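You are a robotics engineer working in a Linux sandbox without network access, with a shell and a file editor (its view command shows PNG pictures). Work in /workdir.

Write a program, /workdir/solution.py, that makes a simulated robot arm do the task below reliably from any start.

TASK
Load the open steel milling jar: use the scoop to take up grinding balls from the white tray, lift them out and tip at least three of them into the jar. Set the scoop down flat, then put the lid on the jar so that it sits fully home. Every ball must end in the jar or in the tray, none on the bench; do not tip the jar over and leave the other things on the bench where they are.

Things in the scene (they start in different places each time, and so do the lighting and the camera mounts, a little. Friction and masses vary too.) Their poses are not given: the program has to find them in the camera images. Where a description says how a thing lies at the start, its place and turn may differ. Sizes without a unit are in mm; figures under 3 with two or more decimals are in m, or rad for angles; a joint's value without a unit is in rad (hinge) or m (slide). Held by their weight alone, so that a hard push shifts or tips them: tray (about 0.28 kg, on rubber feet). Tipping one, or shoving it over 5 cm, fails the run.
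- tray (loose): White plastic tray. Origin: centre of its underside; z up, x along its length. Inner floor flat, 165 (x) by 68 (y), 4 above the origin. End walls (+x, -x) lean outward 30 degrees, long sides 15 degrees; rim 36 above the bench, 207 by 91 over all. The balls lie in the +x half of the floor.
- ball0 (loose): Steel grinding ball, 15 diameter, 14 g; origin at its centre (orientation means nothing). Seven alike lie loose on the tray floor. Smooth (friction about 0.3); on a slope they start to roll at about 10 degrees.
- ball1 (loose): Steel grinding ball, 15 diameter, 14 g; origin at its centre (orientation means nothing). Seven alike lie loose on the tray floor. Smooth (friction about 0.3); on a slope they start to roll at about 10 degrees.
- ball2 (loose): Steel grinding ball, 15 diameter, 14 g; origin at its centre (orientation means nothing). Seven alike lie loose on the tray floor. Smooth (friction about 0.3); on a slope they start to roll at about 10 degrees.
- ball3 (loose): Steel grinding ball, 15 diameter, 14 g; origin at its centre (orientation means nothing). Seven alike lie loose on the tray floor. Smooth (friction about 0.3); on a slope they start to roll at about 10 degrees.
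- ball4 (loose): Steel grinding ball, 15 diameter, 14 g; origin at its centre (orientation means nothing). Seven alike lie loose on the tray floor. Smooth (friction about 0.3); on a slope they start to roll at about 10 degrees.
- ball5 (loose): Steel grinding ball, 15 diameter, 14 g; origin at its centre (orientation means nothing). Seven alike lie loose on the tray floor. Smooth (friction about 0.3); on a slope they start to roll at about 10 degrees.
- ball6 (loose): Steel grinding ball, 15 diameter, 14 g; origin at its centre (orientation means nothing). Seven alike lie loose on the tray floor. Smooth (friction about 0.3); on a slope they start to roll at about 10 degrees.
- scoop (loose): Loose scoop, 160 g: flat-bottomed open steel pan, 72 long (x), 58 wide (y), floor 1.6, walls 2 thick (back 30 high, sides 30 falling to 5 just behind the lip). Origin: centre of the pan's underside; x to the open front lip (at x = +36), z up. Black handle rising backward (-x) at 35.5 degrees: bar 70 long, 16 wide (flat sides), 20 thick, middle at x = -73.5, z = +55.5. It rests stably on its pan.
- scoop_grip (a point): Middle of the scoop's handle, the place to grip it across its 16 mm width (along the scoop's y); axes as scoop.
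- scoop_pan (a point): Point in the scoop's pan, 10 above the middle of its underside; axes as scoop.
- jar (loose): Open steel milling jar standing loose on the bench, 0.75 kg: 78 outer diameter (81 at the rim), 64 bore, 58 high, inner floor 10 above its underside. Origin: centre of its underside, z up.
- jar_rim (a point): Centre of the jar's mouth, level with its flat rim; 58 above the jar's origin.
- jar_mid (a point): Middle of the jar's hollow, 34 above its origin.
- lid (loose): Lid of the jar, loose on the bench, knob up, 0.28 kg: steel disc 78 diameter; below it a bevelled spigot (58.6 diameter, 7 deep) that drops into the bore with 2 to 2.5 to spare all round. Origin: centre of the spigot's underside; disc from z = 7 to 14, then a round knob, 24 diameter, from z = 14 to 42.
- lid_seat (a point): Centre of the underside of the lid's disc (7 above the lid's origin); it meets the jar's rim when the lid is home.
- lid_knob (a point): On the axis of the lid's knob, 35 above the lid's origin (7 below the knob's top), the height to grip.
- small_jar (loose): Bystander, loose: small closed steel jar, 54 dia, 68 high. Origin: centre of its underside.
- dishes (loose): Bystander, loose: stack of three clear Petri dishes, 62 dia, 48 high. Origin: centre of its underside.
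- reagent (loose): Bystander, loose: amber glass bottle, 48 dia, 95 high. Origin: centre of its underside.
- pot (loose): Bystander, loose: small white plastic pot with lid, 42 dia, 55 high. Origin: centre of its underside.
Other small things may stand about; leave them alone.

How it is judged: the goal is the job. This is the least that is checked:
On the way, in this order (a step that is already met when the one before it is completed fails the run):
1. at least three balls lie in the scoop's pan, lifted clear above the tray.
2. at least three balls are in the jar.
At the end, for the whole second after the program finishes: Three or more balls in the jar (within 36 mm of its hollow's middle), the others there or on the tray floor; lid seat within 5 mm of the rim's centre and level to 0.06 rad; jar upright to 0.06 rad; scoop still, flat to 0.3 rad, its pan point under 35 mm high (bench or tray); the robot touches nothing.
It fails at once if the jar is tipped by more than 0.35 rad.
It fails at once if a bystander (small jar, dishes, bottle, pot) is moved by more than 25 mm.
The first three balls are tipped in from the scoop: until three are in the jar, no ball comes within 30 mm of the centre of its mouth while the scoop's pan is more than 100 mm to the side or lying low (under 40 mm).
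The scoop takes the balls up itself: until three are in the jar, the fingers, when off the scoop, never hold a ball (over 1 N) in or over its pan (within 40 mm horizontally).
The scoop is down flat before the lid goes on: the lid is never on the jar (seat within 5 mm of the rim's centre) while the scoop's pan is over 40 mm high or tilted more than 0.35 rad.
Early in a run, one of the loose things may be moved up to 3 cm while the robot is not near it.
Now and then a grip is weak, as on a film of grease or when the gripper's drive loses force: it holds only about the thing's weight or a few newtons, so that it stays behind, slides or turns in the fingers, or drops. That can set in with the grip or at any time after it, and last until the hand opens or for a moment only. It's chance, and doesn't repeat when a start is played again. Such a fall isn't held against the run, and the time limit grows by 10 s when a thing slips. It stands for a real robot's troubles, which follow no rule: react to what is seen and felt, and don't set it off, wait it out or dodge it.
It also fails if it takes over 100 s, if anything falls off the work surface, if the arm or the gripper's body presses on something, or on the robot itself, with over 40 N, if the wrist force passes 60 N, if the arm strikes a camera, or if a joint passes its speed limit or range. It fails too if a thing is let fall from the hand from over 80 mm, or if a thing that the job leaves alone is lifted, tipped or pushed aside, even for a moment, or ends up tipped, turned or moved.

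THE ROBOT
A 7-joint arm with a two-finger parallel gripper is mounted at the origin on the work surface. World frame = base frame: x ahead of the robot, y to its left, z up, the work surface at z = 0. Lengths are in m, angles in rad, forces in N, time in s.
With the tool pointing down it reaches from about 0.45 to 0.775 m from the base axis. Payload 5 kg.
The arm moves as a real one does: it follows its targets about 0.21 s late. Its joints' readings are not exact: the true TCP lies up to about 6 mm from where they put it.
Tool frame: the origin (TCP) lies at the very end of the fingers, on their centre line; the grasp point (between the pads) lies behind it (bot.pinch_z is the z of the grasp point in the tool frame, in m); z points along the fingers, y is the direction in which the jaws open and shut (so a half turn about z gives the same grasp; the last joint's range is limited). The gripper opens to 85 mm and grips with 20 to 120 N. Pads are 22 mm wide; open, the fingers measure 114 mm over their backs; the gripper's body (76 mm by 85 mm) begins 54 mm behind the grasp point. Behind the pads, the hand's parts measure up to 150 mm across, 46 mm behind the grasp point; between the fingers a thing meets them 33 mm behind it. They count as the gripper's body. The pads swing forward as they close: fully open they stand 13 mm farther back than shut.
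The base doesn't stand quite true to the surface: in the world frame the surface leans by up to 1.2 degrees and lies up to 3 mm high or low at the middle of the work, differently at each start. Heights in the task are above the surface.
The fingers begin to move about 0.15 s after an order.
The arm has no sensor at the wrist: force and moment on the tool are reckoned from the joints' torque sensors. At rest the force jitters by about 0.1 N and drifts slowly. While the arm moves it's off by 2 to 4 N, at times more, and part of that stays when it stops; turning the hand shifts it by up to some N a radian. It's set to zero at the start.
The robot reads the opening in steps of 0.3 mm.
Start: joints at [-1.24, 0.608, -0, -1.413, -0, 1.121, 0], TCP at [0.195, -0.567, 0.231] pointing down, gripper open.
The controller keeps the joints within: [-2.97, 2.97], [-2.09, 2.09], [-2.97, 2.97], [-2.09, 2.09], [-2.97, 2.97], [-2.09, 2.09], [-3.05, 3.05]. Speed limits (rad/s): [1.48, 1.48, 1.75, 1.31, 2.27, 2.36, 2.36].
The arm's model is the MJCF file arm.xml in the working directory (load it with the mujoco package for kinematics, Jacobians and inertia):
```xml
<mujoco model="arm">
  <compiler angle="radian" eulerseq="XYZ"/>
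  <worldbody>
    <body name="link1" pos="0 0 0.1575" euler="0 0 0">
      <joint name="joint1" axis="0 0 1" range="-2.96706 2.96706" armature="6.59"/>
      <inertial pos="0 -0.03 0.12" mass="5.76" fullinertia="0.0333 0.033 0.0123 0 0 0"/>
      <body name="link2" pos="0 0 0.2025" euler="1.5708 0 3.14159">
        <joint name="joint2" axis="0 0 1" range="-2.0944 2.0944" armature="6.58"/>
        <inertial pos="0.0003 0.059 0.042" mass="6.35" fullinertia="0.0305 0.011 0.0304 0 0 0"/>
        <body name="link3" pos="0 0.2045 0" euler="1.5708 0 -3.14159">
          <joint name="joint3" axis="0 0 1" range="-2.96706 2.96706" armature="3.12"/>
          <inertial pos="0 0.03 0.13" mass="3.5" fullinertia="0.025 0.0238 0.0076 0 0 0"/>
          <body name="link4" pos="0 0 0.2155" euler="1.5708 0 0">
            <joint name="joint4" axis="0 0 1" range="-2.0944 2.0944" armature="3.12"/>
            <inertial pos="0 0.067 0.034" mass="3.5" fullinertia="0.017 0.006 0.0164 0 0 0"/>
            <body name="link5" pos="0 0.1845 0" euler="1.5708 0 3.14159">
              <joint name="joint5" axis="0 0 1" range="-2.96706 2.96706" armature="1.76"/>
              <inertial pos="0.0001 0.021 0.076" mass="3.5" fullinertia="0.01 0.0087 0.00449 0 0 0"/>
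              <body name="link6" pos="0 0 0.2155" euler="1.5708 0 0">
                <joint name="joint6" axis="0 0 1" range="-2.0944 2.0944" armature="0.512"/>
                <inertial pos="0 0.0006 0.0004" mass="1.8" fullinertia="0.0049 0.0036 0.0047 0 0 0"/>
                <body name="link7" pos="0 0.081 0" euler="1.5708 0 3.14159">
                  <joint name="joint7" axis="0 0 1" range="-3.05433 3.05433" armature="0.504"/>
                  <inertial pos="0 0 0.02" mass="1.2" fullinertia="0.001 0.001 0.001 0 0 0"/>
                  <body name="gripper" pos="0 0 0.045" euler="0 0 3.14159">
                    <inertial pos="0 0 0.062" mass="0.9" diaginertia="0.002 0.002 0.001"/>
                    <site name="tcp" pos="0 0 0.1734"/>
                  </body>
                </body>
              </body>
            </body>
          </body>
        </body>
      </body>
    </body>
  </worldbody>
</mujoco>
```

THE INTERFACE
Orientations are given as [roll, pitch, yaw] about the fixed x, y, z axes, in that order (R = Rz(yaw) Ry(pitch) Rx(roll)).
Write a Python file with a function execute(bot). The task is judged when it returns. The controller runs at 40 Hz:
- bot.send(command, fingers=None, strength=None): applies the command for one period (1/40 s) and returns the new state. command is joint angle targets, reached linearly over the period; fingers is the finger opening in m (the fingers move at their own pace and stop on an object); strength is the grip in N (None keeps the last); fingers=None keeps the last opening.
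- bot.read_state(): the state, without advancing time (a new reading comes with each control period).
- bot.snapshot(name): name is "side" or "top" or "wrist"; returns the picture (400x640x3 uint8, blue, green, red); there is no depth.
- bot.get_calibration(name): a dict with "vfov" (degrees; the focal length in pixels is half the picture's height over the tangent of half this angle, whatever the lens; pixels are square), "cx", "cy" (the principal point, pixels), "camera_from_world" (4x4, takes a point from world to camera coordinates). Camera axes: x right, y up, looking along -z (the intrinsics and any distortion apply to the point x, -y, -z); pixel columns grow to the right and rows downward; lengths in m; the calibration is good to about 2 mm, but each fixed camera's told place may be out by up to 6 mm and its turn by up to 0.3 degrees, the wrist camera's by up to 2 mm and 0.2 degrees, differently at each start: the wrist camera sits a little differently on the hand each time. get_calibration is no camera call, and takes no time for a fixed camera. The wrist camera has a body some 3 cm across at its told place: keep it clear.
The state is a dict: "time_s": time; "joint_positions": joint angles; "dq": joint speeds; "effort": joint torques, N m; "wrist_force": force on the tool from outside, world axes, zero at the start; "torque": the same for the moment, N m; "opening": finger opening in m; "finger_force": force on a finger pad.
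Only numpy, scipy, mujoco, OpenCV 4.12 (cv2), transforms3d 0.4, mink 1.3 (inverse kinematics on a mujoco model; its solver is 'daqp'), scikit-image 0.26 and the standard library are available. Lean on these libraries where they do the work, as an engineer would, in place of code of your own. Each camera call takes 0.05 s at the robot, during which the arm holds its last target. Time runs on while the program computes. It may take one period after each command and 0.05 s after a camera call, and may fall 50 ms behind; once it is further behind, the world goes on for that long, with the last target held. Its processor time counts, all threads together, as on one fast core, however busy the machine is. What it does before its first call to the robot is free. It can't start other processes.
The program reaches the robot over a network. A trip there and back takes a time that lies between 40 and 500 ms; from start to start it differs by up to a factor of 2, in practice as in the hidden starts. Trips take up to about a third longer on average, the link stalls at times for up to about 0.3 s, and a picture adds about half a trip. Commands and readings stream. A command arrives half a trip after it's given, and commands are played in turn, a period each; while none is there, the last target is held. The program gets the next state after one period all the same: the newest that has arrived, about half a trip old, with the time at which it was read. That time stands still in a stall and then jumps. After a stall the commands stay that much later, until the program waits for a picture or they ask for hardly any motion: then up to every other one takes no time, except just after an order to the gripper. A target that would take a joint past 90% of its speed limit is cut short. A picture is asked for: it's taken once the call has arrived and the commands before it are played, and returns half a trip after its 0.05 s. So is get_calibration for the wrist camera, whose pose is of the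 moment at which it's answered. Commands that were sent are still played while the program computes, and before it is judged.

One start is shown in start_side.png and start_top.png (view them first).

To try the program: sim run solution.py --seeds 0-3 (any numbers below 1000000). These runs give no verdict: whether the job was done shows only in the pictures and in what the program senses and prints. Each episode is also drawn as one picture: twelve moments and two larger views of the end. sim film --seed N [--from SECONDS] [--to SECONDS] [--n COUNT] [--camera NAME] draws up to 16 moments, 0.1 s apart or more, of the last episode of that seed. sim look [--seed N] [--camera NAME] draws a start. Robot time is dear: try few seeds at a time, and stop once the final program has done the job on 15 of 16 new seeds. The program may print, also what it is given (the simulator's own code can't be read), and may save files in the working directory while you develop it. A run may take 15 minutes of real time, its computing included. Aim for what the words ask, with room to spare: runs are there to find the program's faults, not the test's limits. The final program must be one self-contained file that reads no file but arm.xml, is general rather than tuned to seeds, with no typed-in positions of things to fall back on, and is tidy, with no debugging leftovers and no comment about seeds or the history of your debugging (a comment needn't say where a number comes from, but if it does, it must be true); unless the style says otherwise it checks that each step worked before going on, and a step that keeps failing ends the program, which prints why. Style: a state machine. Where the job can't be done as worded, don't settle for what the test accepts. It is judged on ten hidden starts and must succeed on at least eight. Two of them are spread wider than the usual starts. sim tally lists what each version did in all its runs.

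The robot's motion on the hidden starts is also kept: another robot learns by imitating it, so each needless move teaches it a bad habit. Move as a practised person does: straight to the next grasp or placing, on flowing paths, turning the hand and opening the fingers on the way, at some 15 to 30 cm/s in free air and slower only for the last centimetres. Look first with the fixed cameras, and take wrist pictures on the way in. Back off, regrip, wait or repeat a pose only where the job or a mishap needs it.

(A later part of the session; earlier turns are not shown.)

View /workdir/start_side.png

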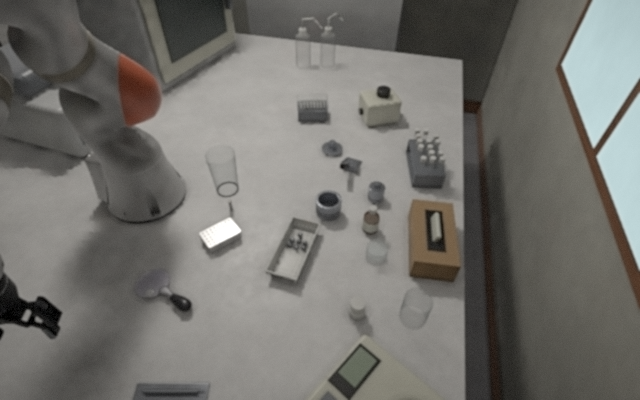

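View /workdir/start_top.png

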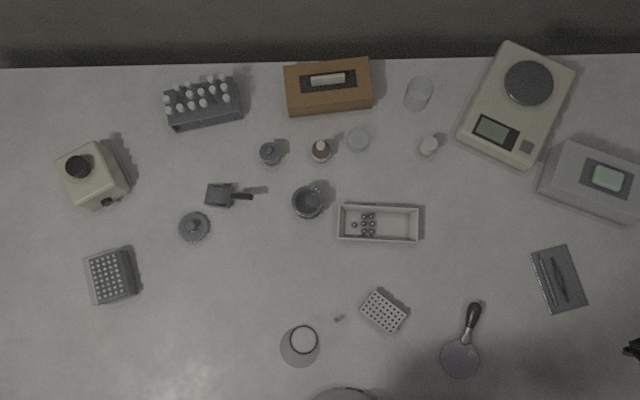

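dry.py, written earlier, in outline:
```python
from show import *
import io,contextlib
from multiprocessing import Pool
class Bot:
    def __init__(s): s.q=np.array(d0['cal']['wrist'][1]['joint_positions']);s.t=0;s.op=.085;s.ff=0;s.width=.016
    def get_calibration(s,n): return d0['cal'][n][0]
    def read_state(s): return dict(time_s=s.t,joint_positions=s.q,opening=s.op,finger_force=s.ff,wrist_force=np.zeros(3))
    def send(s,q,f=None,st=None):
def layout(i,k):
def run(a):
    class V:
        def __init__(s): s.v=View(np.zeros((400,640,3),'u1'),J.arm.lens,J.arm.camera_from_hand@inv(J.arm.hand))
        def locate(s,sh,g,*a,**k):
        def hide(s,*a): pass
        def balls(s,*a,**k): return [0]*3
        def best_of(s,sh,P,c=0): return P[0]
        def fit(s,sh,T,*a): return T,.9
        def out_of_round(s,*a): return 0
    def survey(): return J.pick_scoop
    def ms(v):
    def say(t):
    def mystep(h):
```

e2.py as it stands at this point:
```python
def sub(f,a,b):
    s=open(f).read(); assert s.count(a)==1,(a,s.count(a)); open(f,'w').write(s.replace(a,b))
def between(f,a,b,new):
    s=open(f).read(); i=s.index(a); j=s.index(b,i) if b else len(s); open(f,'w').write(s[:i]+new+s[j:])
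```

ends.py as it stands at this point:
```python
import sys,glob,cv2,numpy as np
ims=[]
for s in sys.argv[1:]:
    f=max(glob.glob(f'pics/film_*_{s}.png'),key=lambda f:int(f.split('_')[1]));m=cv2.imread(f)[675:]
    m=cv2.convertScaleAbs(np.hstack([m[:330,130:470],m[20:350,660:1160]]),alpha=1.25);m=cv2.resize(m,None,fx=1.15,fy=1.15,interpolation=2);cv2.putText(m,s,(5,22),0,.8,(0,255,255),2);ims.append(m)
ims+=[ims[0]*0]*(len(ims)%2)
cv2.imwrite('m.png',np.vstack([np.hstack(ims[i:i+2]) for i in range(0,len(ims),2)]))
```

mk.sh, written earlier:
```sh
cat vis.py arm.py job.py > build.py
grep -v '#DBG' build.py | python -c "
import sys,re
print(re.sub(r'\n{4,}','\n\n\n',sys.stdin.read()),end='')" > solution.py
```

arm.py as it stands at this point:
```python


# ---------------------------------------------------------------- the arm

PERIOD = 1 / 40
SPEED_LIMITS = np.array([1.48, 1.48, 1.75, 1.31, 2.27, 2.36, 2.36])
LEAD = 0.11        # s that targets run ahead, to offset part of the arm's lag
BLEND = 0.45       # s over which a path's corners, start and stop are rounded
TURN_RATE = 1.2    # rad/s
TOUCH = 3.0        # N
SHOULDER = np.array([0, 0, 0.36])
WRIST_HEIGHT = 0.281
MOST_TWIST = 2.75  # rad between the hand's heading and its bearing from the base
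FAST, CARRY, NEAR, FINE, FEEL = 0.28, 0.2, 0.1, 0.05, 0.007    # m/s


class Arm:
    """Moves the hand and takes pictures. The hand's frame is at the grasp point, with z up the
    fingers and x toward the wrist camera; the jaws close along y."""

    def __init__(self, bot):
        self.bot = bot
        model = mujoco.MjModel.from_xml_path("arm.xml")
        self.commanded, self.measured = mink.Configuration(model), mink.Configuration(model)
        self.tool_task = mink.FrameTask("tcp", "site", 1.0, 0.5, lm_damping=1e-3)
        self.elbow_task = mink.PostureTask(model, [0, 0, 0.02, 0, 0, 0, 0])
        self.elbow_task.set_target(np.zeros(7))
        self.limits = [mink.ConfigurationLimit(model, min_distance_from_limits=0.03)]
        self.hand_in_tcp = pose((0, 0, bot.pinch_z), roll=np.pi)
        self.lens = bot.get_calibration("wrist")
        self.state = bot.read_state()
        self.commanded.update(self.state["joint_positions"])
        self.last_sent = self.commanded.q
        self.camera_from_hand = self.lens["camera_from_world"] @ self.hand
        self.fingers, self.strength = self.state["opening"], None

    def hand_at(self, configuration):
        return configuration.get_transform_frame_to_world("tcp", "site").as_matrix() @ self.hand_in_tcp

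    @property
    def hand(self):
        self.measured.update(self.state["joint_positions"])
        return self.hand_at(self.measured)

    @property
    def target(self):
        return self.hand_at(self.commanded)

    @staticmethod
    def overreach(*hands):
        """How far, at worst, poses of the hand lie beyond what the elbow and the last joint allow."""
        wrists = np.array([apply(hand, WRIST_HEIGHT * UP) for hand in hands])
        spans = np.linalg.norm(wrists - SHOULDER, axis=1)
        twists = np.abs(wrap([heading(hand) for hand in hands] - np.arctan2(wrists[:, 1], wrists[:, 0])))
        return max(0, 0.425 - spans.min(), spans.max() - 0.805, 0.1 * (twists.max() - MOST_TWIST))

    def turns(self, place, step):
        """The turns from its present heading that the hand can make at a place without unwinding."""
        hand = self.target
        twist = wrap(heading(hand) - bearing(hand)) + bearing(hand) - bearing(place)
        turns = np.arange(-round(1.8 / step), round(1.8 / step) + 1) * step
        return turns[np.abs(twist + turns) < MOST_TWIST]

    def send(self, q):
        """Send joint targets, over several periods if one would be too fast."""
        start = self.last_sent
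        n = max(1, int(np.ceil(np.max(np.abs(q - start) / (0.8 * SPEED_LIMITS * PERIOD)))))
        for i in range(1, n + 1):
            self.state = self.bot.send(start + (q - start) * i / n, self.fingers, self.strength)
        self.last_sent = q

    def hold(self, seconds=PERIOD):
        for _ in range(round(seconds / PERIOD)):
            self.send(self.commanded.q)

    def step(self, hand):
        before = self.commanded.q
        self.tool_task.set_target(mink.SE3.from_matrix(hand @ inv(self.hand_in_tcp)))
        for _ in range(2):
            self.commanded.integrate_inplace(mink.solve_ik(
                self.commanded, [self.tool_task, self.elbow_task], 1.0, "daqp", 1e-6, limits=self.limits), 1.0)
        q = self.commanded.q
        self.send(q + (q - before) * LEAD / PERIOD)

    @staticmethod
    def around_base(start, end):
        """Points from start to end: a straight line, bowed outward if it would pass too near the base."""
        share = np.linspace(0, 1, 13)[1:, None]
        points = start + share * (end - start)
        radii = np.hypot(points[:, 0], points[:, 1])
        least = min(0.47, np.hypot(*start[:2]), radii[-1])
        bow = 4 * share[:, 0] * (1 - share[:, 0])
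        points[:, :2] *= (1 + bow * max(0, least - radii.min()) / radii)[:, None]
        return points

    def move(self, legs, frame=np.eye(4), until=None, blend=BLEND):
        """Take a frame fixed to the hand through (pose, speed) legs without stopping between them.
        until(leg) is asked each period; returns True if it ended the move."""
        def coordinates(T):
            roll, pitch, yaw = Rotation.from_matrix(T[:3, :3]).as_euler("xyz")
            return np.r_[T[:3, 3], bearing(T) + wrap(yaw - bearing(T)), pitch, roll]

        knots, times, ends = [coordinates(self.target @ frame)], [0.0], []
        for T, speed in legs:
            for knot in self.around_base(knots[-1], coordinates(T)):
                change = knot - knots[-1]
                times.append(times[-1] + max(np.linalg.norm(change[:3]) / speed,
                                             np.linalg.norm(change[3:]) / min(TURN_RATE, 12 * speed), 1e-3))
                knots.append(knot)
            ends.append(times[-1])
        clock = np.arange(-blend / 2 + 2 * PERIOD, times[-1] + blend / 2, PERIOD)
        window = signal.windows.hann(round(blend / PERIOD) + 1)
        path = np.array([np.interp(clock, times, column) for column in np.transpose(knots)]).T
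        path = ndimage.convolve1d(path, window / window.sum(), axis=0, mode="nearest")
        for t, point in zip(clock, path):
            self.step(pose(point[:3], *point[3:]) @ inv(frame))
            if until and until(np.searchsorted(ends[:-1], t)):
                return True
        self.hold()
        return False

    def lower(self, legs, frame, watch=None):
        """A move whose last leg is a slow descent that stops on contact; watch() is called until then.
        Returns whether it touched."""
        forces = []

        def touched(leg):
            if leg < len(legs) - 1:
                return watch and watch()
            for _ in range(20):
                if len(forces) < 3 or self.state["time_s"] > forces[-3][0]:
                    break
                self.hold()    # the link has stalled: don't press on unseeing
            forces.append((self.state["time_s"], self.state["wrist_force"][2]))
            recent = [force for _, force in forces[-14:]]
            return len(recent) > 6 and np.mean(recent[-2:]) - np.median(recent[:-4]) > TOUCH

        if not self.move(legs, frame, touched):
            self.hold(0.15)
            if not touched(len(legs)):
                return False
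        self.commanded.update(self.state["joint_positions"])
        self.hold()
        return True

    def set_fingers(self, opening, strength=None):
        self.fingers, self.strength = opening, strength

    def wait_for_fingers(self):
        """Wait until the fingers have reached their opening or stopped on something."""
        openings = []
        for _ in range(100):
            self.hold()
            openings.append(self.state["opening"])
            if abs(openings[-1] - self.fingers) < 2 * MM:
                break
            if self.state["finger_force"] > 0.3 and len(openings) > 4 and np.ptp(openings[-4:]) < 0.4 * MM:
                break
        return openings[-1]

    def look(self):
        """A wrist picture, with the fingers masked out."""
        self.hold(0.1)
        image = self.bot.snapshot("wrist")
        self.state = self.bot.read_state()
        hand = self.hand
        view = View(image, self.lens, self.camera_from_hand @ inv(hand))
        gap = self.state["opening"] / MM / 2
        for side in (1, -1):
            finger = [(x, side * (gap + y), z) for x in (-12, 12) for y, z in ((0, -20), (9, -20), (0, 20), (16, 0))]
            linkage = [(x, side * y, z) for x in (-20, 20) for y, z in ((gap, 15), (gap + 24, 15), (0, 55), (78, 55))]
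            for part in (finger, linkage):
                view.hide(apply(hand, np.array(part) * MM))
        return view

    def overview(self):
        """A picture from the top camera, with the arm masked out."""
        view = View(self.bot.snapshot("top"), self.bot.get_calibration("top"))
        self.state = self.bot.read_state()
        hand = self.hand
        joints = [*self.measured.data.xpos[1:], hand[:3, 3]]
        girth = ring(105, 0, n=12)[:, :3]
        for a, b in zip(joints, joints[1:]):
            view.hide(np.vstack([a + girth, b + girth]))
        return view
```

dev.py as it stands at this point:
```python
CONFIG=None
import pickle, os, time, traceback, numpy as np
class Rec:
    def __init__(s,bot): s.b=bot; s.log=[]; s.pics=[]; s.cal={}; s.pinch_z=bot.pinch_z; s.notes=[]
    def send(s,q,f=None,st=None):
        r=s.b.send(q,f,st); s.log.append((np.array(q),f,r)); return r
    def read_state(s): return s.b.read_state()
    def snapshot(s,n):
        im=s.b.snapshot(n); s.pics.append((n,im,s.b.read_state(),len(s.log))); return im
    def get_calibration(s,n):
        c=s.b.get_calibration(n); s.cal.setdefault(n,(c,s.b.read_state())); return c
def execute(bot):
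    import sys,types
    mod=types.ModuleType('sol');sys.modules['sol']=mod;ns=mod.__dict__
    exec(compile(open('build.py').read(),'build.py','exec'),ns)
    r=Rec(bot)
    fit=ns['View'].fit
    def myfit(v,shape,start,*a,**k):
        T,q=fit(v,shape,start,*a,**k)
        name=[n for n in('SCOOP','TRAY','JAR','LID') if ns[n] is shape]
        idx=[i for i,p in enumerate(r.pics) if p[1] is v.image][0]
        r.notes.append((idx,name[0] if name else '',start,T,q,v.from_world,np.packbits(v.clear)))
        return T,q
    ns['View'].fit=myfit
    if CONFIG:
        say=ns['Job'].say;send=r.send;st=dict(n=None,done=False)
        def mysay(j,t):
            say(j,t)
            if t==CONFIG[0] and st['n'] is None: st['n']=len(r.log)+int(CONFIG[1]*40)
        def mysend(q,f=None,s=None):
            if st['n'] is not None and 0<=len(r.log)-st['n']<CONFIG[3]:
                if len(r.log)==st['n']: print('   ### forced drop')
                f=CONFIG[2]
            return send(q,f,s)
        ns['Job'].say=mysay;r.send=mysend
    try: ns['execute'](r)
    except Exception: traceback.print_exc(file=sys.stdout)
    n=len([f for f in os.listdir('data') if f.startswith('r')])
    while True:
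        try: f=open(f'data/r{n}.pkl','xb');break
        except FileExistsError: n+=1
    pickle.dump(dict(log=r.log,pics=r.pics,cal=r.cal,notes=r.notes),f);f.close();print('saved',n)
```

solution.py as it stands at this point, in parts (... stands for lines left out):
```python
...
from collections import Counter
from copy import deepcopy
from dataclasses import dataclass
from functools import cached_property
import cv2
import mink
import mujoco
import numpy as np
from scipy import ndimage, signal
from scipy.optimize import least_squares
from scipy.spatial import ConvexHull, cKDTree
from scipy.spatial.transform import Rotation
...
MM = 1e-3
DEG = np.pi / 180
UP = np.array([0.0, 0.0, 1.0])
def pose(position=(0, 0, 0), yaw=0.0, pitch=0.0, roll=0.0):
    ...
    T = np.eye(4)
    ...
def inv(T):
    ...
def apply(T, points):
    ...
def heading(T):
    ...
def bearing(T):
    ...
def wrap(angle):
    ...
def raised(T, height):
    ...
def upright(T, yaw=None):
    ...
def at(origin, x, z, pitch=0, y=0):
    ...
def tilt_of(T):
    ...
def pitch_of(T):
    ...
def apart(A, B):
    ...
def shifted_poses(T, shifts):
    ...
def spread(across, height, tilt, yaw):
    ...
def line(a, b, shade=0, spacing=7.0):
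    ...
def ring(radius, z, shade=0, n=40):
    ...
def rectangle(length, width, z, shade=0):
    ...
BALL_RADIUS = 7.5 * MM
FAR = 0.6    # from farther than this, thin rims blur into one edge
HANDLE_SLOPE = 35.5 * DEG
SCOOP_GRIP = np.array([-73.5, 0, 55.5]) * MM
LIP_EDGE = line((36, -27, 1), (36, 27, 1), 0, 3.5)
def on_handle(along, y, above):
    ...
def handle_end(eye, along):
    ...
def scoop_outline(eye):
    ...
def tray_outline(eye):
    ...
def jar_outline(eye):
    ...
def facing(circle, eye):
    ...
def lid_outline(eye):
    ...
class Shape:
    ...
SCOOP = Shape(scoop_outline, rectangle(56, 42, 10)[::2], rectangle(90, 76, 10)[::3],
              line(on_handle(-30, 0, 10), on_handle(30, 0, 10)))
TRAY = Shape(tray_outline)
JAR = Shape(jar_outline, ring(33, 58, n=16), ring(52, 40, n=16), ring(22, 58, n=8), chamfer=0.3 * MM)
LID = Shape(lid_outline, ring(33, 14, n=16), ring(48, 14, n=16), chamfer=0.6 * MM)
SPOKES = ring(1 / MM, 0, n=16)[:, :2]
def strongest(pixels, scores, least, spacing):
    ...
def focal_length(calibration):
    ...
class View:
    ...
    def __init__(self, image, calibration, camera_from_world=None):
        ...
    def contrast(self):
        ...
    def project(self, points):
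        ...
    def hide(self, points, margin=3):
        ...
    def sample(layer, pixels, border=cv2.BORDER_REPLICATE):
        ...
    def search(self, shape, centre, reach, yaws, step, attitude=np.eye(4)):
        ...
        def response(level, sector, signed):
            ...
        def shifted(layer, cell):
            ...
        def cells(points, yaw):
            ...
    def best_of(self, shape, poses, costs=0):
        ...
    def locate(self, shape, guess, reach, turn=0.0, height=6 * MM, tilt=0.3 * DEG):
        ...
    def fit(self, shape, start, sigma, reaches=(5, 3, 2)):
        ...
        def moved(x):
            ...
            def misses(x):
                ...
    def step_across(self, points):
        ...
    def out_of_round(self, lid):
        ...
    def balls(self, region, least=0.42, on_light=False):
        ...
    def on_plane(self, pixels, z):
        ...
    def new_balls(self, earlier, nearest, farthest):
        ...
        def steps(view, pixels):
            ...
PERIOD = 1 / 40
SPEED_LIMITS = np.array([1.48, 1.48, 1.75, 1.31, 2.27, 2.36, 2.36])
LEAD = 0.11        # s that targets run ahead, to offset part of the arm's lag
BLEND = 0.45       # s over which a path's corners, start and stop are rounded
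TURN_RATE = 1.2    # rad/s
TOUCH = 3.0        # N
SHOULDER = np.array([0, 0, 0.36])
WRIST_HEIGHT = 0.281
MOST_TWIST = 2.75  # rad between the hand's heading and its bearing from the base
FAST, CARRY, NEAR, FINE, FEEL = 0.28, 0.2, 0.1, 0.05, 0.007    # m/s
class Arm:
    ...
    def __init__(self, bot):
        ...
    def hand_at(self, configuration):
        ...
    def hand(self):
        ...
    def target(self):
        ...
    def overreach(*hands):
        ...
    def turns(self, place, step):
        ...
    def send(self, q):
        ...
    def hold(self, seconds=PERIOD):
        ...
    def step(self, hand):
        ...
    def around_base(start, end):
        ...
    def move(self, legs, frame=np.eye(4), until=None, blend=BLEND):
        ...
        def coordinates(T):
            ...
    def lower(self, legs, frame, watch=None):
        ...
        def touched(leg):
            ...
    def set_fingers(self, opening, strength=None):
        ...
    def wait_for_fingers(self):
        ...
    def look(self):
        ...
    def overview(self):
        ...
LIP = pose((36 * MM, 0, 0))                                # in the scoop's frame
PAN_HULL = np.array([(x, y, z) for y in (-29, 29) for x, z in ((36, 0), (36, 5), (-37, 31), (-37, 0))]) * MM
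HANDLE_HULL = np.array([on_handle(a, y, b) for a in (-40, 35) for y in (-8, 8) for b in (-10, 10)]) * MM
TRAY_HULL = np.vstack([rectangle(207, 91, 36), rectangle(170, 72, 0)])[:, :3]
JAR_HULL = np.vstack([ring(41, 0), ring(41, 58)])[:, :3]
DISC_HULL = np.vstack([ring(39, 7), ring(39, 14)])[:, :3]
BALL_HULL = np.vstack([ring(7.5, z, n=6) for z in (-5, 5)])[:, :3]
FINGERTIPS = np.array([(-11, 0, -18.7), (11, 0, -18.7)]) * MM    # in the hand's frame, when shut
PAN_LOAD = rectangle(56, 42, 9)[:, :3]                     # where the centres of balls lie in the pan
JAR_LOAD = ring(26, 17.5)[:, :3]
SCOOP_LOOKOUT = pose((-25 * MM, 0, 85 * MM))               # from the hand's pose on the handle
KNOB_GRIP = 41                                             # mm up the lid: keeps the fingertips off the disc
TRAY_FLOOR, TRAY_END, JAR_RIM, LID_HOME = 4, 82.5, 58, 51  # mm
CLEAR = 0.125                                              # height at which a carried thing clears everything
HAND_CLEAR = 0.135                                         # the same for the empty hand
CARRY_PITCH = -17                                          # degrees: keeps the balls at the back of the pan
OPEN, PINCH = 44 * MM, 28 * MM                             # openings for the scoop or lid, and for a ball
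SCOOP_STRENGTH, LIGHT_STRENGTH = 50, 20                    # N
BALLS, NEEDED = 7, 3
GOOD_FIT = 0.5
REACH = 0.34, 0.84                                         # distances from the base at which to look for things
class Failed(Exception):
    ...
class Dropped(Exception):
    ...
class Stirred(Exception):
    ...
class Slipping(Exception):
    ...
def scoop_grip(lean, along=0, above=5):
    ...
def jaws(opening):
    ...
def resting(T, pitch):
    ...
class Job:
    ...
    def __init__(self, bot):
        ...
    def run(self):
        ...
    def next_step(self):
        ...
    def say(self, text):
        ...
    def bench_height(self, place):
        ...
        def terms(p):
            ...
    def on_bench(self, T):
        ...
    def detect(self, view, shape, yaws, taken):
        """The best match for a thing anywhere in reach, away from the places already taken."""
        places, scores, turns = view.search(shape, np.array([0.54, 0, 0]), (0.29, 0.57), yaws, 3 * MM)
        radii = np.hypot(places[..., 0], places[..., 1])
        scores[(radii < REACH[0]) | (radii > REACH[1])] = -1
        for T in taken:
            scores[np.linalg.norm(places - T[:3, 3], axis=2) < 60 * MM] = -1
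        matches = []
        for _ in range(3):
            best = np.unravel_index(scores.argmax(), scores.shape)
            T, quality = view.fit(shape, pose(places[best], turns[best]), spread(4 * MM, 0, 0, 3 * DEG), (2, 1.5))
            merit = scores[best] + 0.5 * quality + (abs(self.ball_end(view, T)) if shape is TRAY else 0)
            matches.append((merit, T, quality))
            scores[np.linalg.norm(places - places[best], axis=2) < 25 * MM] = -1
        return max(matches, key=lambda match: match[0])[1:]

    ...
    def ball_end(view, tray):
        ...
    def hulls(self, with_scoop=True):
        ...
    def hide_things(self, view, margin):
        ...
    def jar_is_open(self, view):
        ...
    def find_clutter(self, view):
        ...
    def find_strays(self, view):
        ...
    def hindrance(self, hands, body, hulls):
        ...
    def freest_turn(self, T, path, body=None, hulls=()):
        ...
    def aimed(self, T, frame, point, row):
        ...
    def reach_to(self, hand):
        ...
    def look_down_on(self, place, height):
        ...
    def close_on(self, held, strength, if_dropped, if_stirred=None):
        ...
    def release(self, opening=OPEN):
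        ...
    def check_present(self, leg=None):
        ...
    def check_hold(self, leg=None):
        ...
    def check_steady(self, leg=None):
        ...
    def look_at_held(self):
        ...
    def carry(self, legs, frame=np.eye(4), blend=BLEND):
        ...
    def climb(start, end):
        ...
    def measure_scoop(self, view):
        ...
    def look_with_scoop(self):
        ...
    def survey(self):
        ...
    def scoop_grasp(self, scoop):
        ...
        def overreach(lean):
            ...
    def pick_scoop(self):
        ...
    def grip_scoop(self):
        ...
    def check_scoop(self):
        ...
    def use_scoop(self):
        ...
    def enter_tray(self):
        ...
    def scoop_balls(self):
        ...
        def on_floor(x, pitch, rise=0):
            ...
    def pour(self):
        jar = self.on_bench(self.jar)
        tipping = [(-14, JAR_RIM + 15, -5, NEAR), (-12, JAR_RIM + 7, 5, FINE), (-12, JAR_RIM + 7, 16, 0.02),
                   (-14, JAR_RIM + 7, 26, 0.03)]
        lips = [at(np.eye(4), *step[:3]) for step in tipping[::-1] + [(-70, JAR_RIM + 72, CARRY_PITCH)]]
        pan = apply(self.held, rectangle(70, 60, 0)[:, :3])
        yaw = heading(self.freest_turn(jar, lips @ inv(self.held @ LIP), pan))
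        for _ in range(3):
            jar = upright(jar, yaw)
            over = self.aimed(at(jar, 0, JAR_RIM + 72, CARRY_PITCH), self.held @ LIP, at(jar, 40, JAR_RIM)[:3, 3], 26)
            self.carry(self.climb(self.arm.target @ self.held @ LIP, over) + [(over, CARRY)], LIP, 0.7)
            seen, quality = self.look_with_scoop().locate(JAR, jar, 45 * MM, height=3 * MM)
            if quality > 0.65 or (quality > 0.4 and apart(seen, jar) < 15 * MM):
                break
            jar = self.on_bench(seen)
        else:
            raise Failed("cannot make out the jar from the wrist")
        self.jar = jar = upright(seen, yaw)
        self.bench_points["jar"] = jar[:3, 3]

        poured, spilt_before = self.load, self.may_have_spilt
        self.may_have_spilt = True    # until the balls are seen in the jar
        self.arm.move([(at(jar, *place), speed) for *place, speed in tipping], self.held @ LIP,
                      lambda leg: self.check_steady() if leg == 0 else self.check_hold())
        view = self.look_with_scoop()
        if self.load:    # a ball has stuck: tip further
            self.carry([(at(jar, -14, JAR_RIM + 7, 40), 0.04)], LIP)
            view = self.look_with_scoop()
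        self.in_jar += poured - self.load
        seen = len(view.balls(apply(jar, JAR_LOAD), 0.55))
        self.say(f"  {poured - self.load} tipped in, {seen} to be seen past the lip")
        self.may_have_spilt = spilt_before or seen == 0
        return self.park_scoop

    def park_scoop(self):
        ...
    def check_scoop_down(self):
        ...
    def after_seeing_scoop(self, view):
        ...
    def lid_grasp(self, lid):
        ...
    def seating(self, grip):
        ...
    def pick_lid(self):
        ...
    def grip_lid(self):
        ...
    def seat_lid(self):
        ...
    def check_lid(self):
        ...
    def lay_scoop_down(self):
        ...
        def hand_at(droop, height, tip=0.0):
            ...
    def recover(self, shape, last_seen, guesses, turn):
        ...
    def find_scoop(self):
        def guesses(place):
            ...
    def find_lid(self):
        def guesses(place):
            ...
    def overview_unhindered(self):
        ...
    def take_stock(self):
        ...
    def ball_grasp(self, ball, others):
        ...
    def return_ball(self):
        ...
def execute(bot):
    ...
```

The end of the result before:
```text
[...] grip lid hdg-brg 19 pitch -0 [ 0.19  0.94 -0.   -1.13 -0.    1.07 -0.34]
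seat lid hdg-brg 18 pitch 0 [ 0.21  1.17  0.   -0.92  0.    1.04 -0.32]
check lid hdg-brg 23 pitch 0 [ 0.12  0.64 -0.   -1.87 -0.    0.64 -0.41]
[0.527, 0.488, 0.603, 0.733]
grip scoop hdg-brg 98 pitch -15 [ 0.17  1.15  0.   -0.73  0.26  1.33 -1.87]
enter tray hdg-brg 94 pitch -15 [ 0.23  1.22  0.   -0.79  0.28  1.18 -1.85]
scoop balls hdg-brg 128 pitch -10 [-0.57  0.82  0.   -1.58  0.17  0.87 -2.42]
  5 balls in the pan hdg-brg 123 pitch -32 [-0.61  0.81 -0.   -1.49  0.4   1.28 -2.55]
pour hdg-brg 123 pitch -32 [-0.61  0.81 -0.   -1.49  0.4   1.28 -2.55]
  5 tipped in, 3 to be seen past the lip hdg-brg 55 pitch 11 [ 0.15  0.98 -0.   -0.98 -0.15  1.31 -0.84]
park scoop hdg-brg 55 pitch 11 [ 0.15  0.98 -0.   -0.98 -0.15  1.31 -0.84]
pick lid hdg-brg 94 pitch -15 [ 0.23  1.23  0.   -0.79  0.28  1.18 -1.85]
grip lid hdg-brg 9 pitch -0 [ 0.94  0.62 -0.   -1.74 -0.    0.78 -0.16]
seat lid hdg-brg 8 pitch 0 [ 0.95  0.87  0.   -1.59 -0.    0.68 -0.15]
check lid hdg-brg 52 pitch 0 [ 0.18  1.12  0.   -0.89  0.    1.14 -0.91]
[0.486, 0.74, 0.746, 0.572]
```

```bash
cd /workdir && python -c "
from dry import *
J=Job(Bot());v=View(np.zeros((400,640,3),'u1'),J.arm.lens,J.arm.camera_from_hand)
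print(v.eye*1e3)
for l in (15,10,5,0,-5,-10,-15): print(l,v.project(apply(inv(scoop_grip(l*DEG)),np.array([(36,0,0),(-36,0,30)])*MM))[:,1].round())
"; sim --help | head -30
```

```text
[ 79.33213528  11.4185012  124.11647928]
15 [ 82. 193.]
10 [ 69. 189.]
5 [ 57. 186.]
0 [ 44. 184.]
-5 [ 31. 181.]
-10 [ 18. 180.]
-15 [  5. 179.]
usage: sim [-h] {run,look,film,tally} ...

positional arguments:
  {run,look,film,tally}

options:
  -h, --help            show this help message and exit
```

```bash
cd /workdir && cat > ed.py <<'E'
from e2 import *
sub('arm.py','''        self.commanded, self.measured =''','''        model.joint("joint4").range[1] = -0.15    # the elbow must not flip through straight
        self.commanded, self.measured =''')
E
python ed.py && bash mk.sh && python dry.py 1.5 1 120 | grep "^103\|^time"; sed "s/open('build.py').read()/open('build.py').read().replace('np.array([15, 10, 5, 0])','np.array([0])').replace('for lean in (0, 6, 12, 18)','for lean in (12,)')/" dev.py > dev_a.py; sim run dev_a.py --seeds 25 | grep -v "^    \["
```

```text
103 [0.741, 0.518, 0.698, 0.477] {'scoop balls': 8.8} 187
time [35.4 38.1 42.1] turn [145. 204. 300. 450.]
seed 25: ran (41.39 s, 2.01 s of it while the program computed)
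  peaks (forces smoothed over 0.04 s; joint_speed as a share of its limit): {'wrist_N': 21.11, 'joint_speed': 0.67}
  printed:
      0.1 s  survey
        tray 0.94 [526.0, -269.8, 0.0] [0.0, 0.0, 86.4]
        jar 0.99 [533.6, 41.7, 0.0] [0.0, 0.0, -0.0]
        scoop 0.90 [611.9, 308.5, 0.0] [0.0, 0.0, 99.4]
        lid 0.87 [389.6, 257.6, 0.0] [0.0, 0.0, -0.0]
      0.4 s  pick scoop
        scoop q=0.94 [615.2, 314.0, -1.9] [-0.1, 0.0, 99.3]
      6.0 s  grip scoop
        tray top q=0.89 [525.9, -269.6, -0.1] [0.0, -0.0, 86.4]
      8.2 s  enter tray
        held True slid=False load=0 [35.8, 0.2, -0.2] [-0.0, 0.1, -0.4]
        tray q=0.83 [530.0, -264.7, 2.3] [0.0, -0.0, 87.0]
        touch [-6.0, -0.0, 4.1] [-0.0, 5.0, -0.0]
     14.5 s  scoop balls
        held True slid=False load=5 [35.5, 0.5, -0.5] [-0.0, 0.2, -0.3]
     18.2 s    5 balls in the pan
     18.2 s  pour
        held True slid=False load=5 [35.3, 0.6, -0.7] [-0.1, 0.4, -0.3]
        jar q=0.85 [537.7, 48.2, -0.2] [-0.0, 0.0, 87.4] [533.6, 41.7, -0.1] [0.0, 0.0, 87.4]
        held True slid=False load=0 [34.9, 1.3, -1.6] [-0.0, 0.7, 0.2]
     23.4 s    5 tipped in, 2 to be seen past the lip
     23.4 s  park scoop
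        touch True [-0.0, 0.0, 0.3] [0.0, 0.0, 0.0]
        candidates 15309
        strays []
     27.3 s  pick lid
        lid q=0.95 [373.9, 280.1, -1.3] [0.0, 0.1, 0.0] [389.6, 257.6, -1.3] [0.0, 0.0, -0.0]
     29.8 s  grip lid
     31.9 s  seat lid
        lid held q=0.94 [-8.9, 0.8, -38.9] [-0.0, 12.0, -0.0]
        jar q=0.91 [536.5, 47.3, 1.2] [-0.0, -0.0, 99.0] [537.7, 48.2, -0.2] [0.0, 0.0, 99.0]
        touch False [-0.0, 0.0, 53.5] [0.0, 0.0, -0.0]
     37.9 s  check lid
        lid q=0.81 [-0.5, 0.9, 52.2] [-0.2, -0.0, -0.0] 0.0013500000000000228
        candidates 15206
        strays []
     39.9 s  done: 5 balls in the jar, lid home
    saved 36
seed 25 drawn, picture: /workdir/pics/film_50_25.png
1 run
```

```bash
cd /workdir && python show.py 36; python plot.py 36 17 40
```

View /workdir/m.png

View /workdir/pics/film_50_25.png

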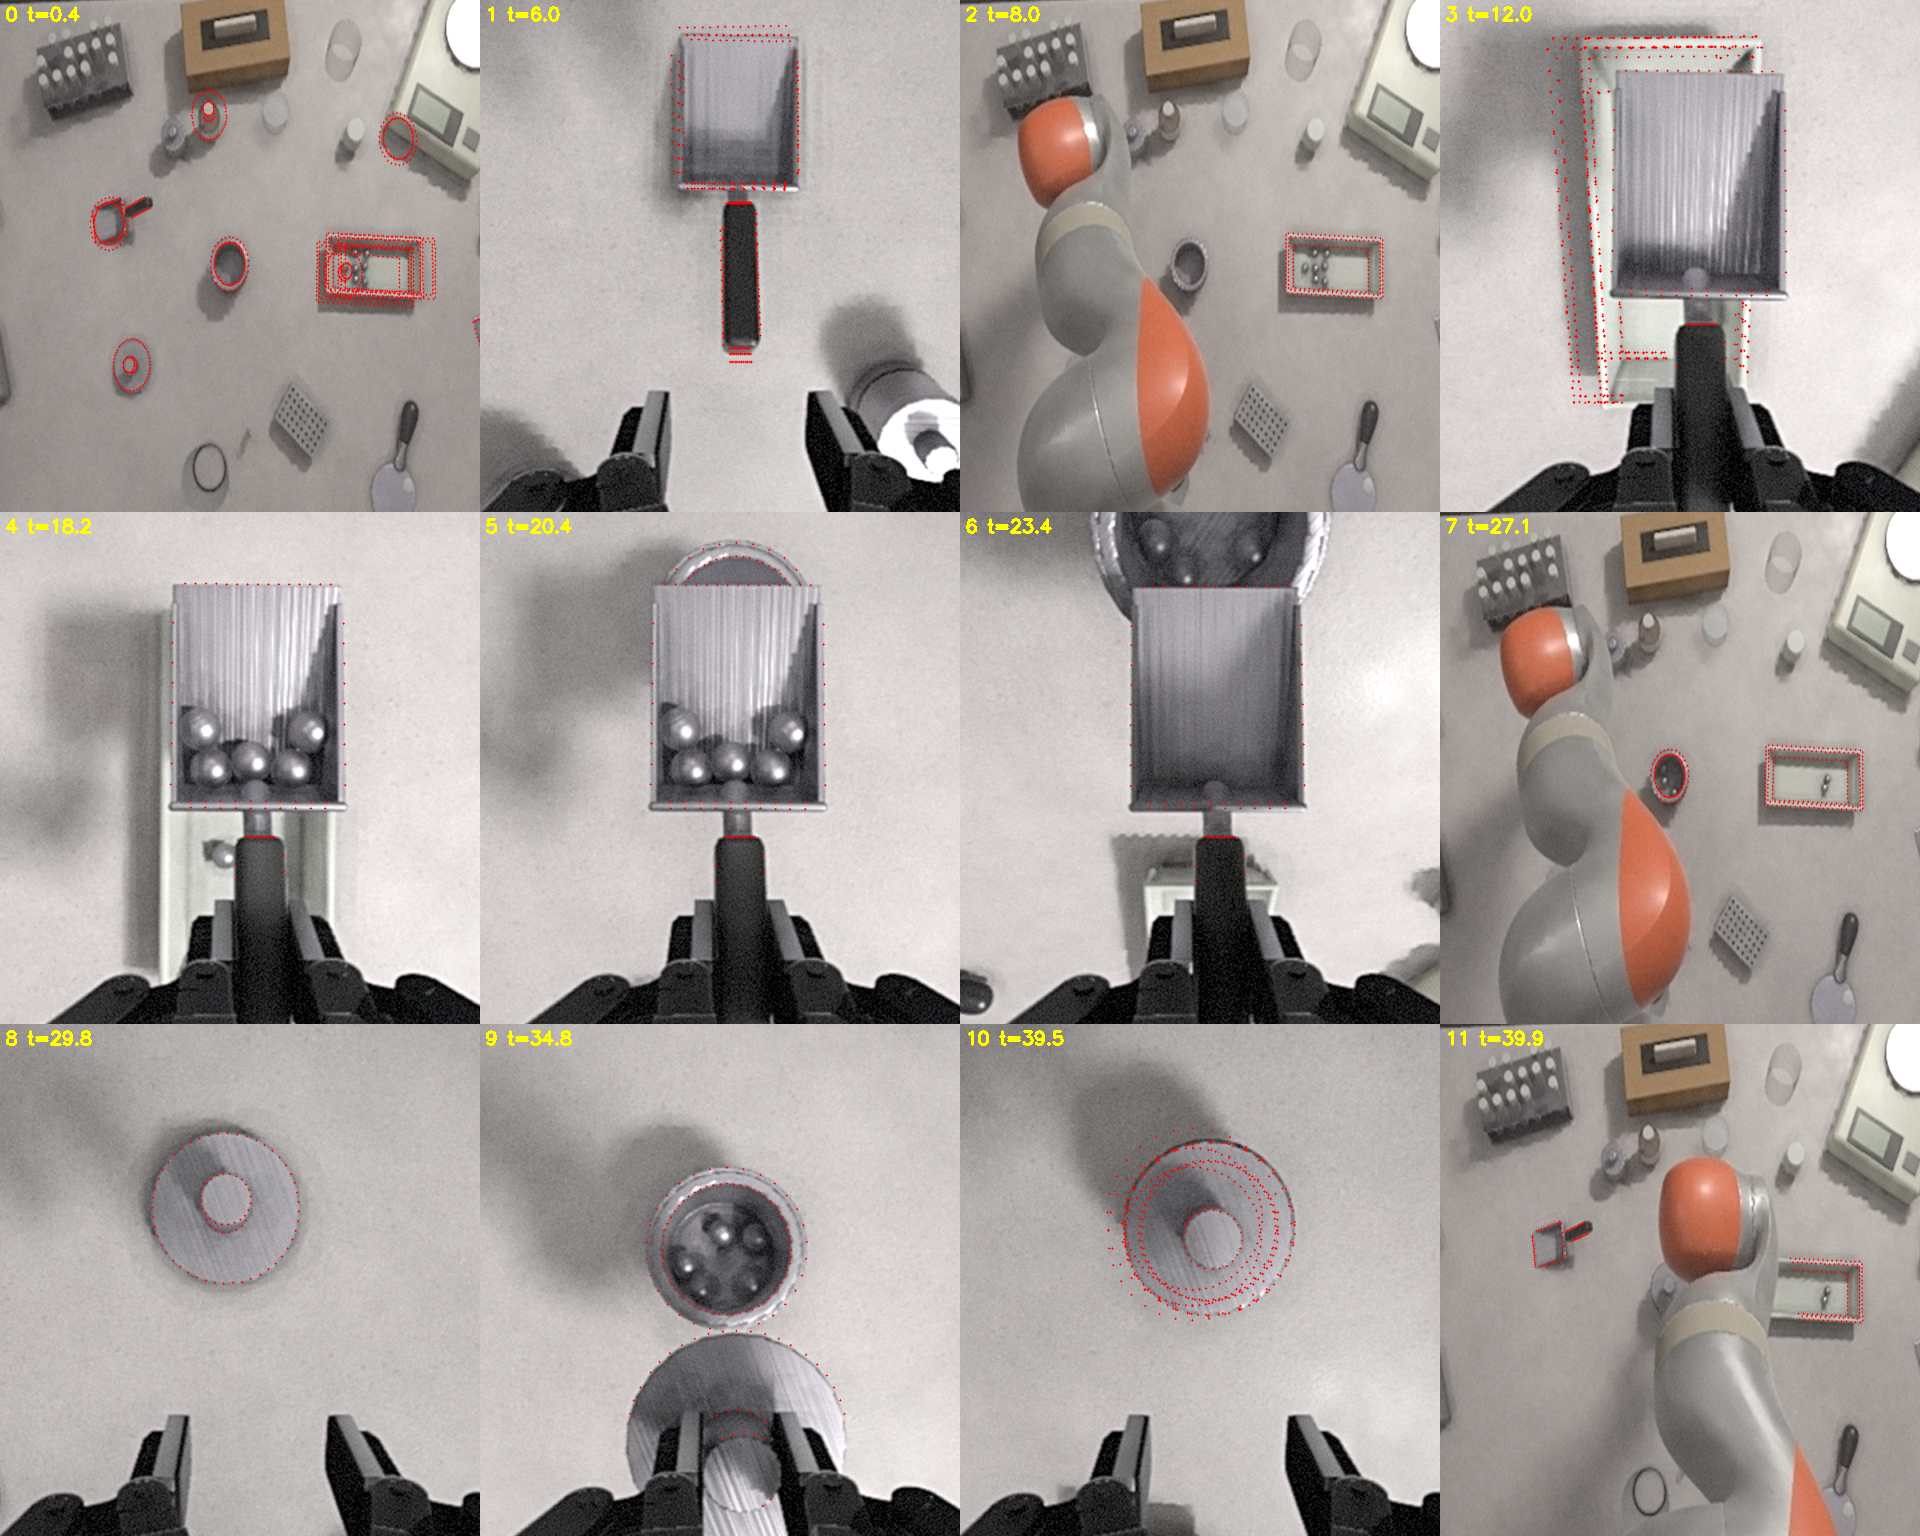

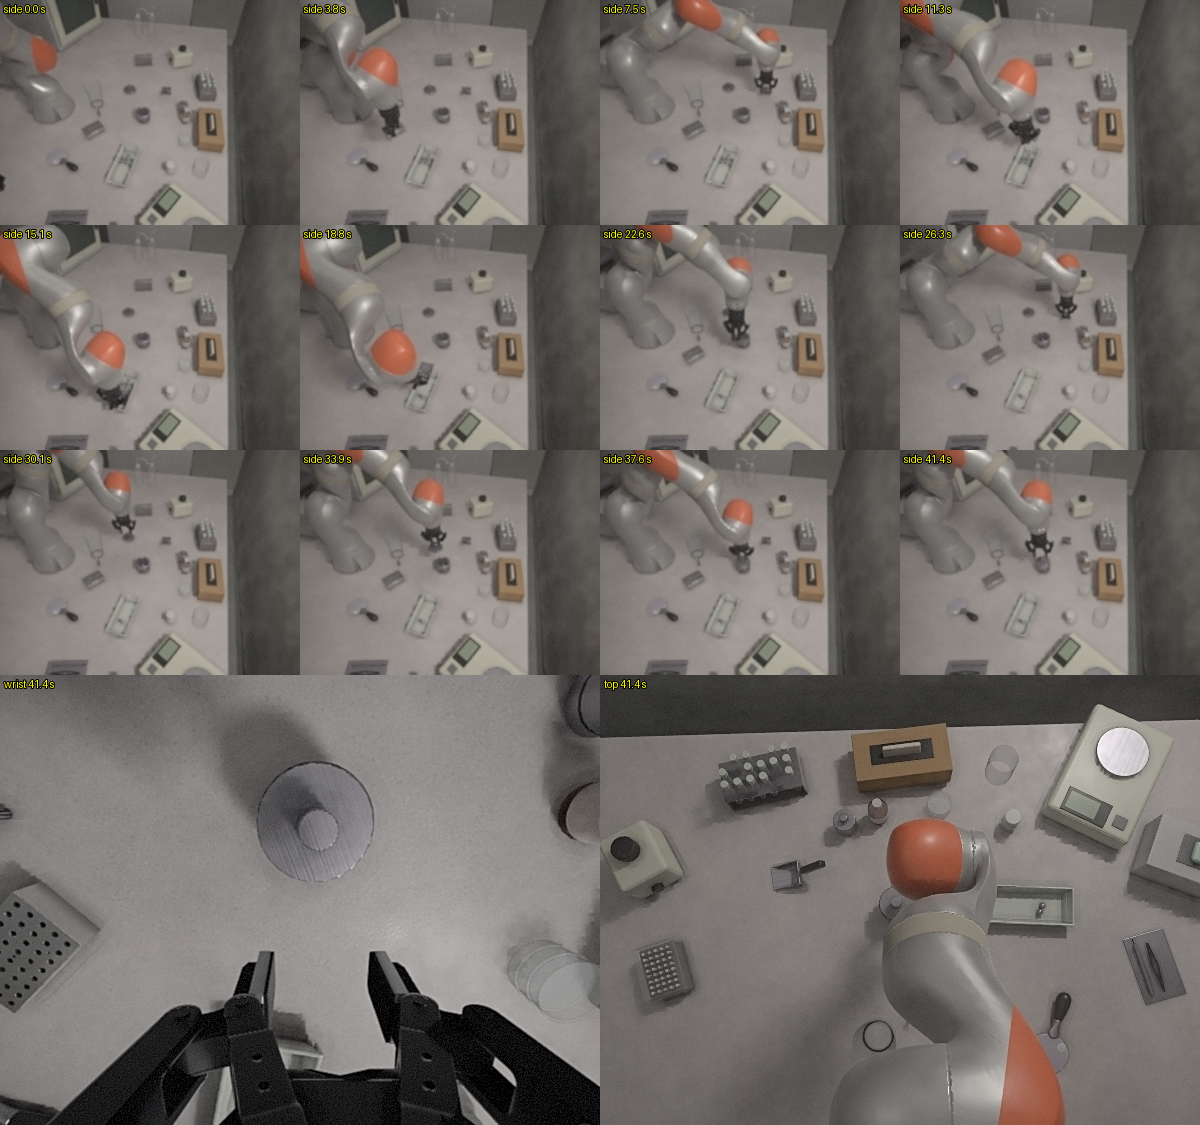

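```bash
cd /workdir && cat > ed.py <<'E'
from e2 import *
sub('job.py','''        for _ in range(3):
            jar = upright(jar, yaw)
            over = self.aimed(at(jar, 0, JAR_RIM + 72, CARRY_PITCH), self.held @ LIP, at(jar, 40, JAR_RIM)[:3, 3], 26)
''','''        jar = upright(jar, yaw)
        for aside in (0, -50, 50):
            over = self.aimed(at(jar, 0, JAR_RIM + 72, CARRY_PITCH, aside), self.held @ LIP,
                              at(jar, 40, JAR_RIM)[:3, 3], 26)
''')
sub('job.py','''            jar = self.on_bench(seen)
        else:''','''        else:''')
E
python ed.py && bash mk.sh && sed -n '/def pour/,/def park_scoop/p' solution.py && awk 'length>120' solution.py; python dry.py 1 0 20 | head -2; md5sum solution.py; sim run solution.py --seeds 300-303; python ends.py 300 301 302 303
```

View /workdir/m.png

```text
    def pour(self):
        jar = self.on_bench(self.jar)
        tipping = [(-14, JAR_RIM + 15, -5, NEAR), (-12, JAR_RIM + 7, 5, FINE), (-12, JAR_RIM + 7, 16, 0.02),
                   (-14, JAR_RIM + 7, 26, 0.03)]
        lips = [at(np.eye(4), *step[:3]) for step in tipping[::-1] + [(-70, JAR_RIM + 72, CARRY_PITCH)]]
        pan = apply(self.held, rectangle(70, 60, 0)[:, :3])
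        yaw = heading(self.freest_turn(jar, lips @ inv(self.held @ LIP), pan))
        jar = upright(jar, yaw)
        for aside in (0, -50, 50):
            over = self.aimed(at(jar, 0, JAR_RIM + 72, CARRY_PITCH, aside), self.held @ LIP,
                              at(jar, 40, JAR_RIM)[:3, 3], 26)
            self.carry(self.climb(self.arm.target @ self.held @ LIP, over) + [(over, CARRY)], LIP, 0.7)
            seen, quality = self.look_with_scoop().locate(JAR, jar, 45 * MM, height=3 * MM)
            if quality > 0.65 or (quality > 0.4 and apart(seen, jar) < 15 * MM):
                break
        else:
            raise Failed("cannot make out the jar from the wrist")
        self.jar = jar = upright(seen, yaw)
        self.bench_points["jar"] = jar[:3, 3]

        poured, spilt_before = self.load, self.may_have_spilt
        self.may_have_spilt = True    # until the balls are seen in the jar
        self.arm.move([(at(jar, *place), speed) for *place, speed in tipping], self.held @ LIP,
                      lambda leg: self.check_steady() if leg == 0 else self.check_hold())
        view = self.look_with_scoop()
        if self.load:    # a ball has stuck: tip further
            self.carry([(at(jar, -14, JAR_RIM + 7, 40), 0.04)], LIP)
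            view = self.look_with_scoop()
        self.in_jar += poured - self.load
        seen = len(view.balls(apply(jar, JAR_LOAD), 0.55))
        self.say(f"  {poured - self.load} tipped in, {seen} to be seen past the lip")
        self.may_have_spilt = spilt_before or seen == 0
        return self.park_scoop

    def park_scoop(self):
        self.close_on(inv(grasp) @ self.lid @ pose(yaw=heading(grasp) - heading(self.lid)), LIGHT_STRENGTH, self.find_lid, self.seat_lid)
time [28.7 30.3 31. ] turn [149. 186. 220. 227.]
pour top row [26. 26. 26.]
0883b2023d90951416cd2169002a1554  solution.py
seed 300: ran (45.55 s, 1.54 s of it while the program computed)
  peaks (forces smoothed over 0.04 s; joint_speed as a share of its limit): {'wrist_N': 23.56, 'joint_speed': 0.52}
  printed:
      0.1 s  survey
      0.4 s  pick scoop
      5.4 s  grip scoop
      7.5 s  enter tray
      7.8 s    the scoop is slipping
      7.8 s  lay scoop down
      8.3 s  check scoop down
      8.7 s  grip scoop
     10.0 s  enter tray
     10.2 s    the scoop is slipping
     10.2 s  lay scoop down
     10.8 s  check scoop down
     11.2 s  grip scoop
     12.4 s  enter tray
     18.0 s  scoop balls
     21.6 s    5 balls in the pan
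     21.6 s  pour
     26.5 s    5 tipped in, 2 to be seen past the lip
     26.5 s  park scoop
     30.3 s  pick lid
     32.1 s  grip lid
     34.1 s  seat lid
     39.0 s  check lid
     40.9 s  return ball
     44.1 s  done: 5 balls in the jar, lid home
seed 301: ran (45.12 s, 2.44 s of it while the program computed)
  peaks (forces smoothed over 0.04 s; joint_speed as a share of its limit): {'wrist_N': 10.05, 'joint_speed': 0.6}
  printed:
      0.1 s  survey
      0.3 s  pick scoop
      5.2 s  grip scoop
      7.3 s  enter tray
      9.4 s    something moved in the fingers
      9.4 s  check scoop
      9.8 s  enter tray
     13.8 s  scoop balls
     17.3 s    6 balls in the pan
     17.3 s  pour
     22.8 s    5 tipped in, 2 to be seen past the lip
     22.8 s  park scoop
     27.8 s  take stock
     32.3 s    5 balls in the jar, 0 places to clear on the bench
     32.3 s  pick lid
     34.6 s  grip lid
     36.6 s  seat lid
     42.0 s  check lid
     43.6 s  done: 5 balls in the jar, lid home
seed 302: ran (42.47 s, 1.78 s of it while the program computed)
  peaks (forces smoothed over 0.04 s; joint_speed as a share of its limit): {'wrist_N': 19.92, 'joint_speed': 0.69}
  printed:
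      0.1 s  survey
      0.4 s  pick scoop
      5.6 s  grip scoop
      7.7 s  enter tray
     13.6 s  scoop balls
     17.3 s    5 balls in the pan
     17.3 s  pour
     22.6 s    5 tipped in, 2 to be seen past the lip
     22.6 s  park scoop
     26.3 s  pick lid
     28.1 s  grip lid
     29.9 s  seat lid
     30.8 s    it has slipped out of the fingers
     30.8 s  find lid
     32.1 s  grip lid
     34.1 s  seat lid
     39.2 s  check lid
     41.0 s  done: 5 balls in the jar, lid home
seed 303: ran (39.35 s, 1.68 s of it while the program computed)
  peaks (forces smoothed over 0.04 s; joint_speed as a share of its limit): {'wrist_N': 28.38, 'joint_speed': 0.53}
  printed:
      0.1 s  survey
      0.4 s  pick scoop
      5.3 s  grip scoop
      7.5 s  enter tray
     13.6 s  scoop balls
     17.2 s    6 balls in the pan
     17.2 s  pour
     22.2 s    6 tipped in, 4 to be seen past the lip
     22.2 s  park scoop
     26.3 s  pick lid
     28.2 s  grip lid
     30.2 s  seat lid
     36.0 s  check lid
     37.8 s  done: 6 balls in the jar, lid home
seed 300 drawn, picture: /workdir/pics/film_54_300.png
seed 301 drawn, picture: /workdir/pics/film_54_301.png
seed 302 drawn, picture: /workdir/pics/film_54_302.png
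seed 303 drawn, picture: /workdir/pics/film_54_303.png
4 run
```

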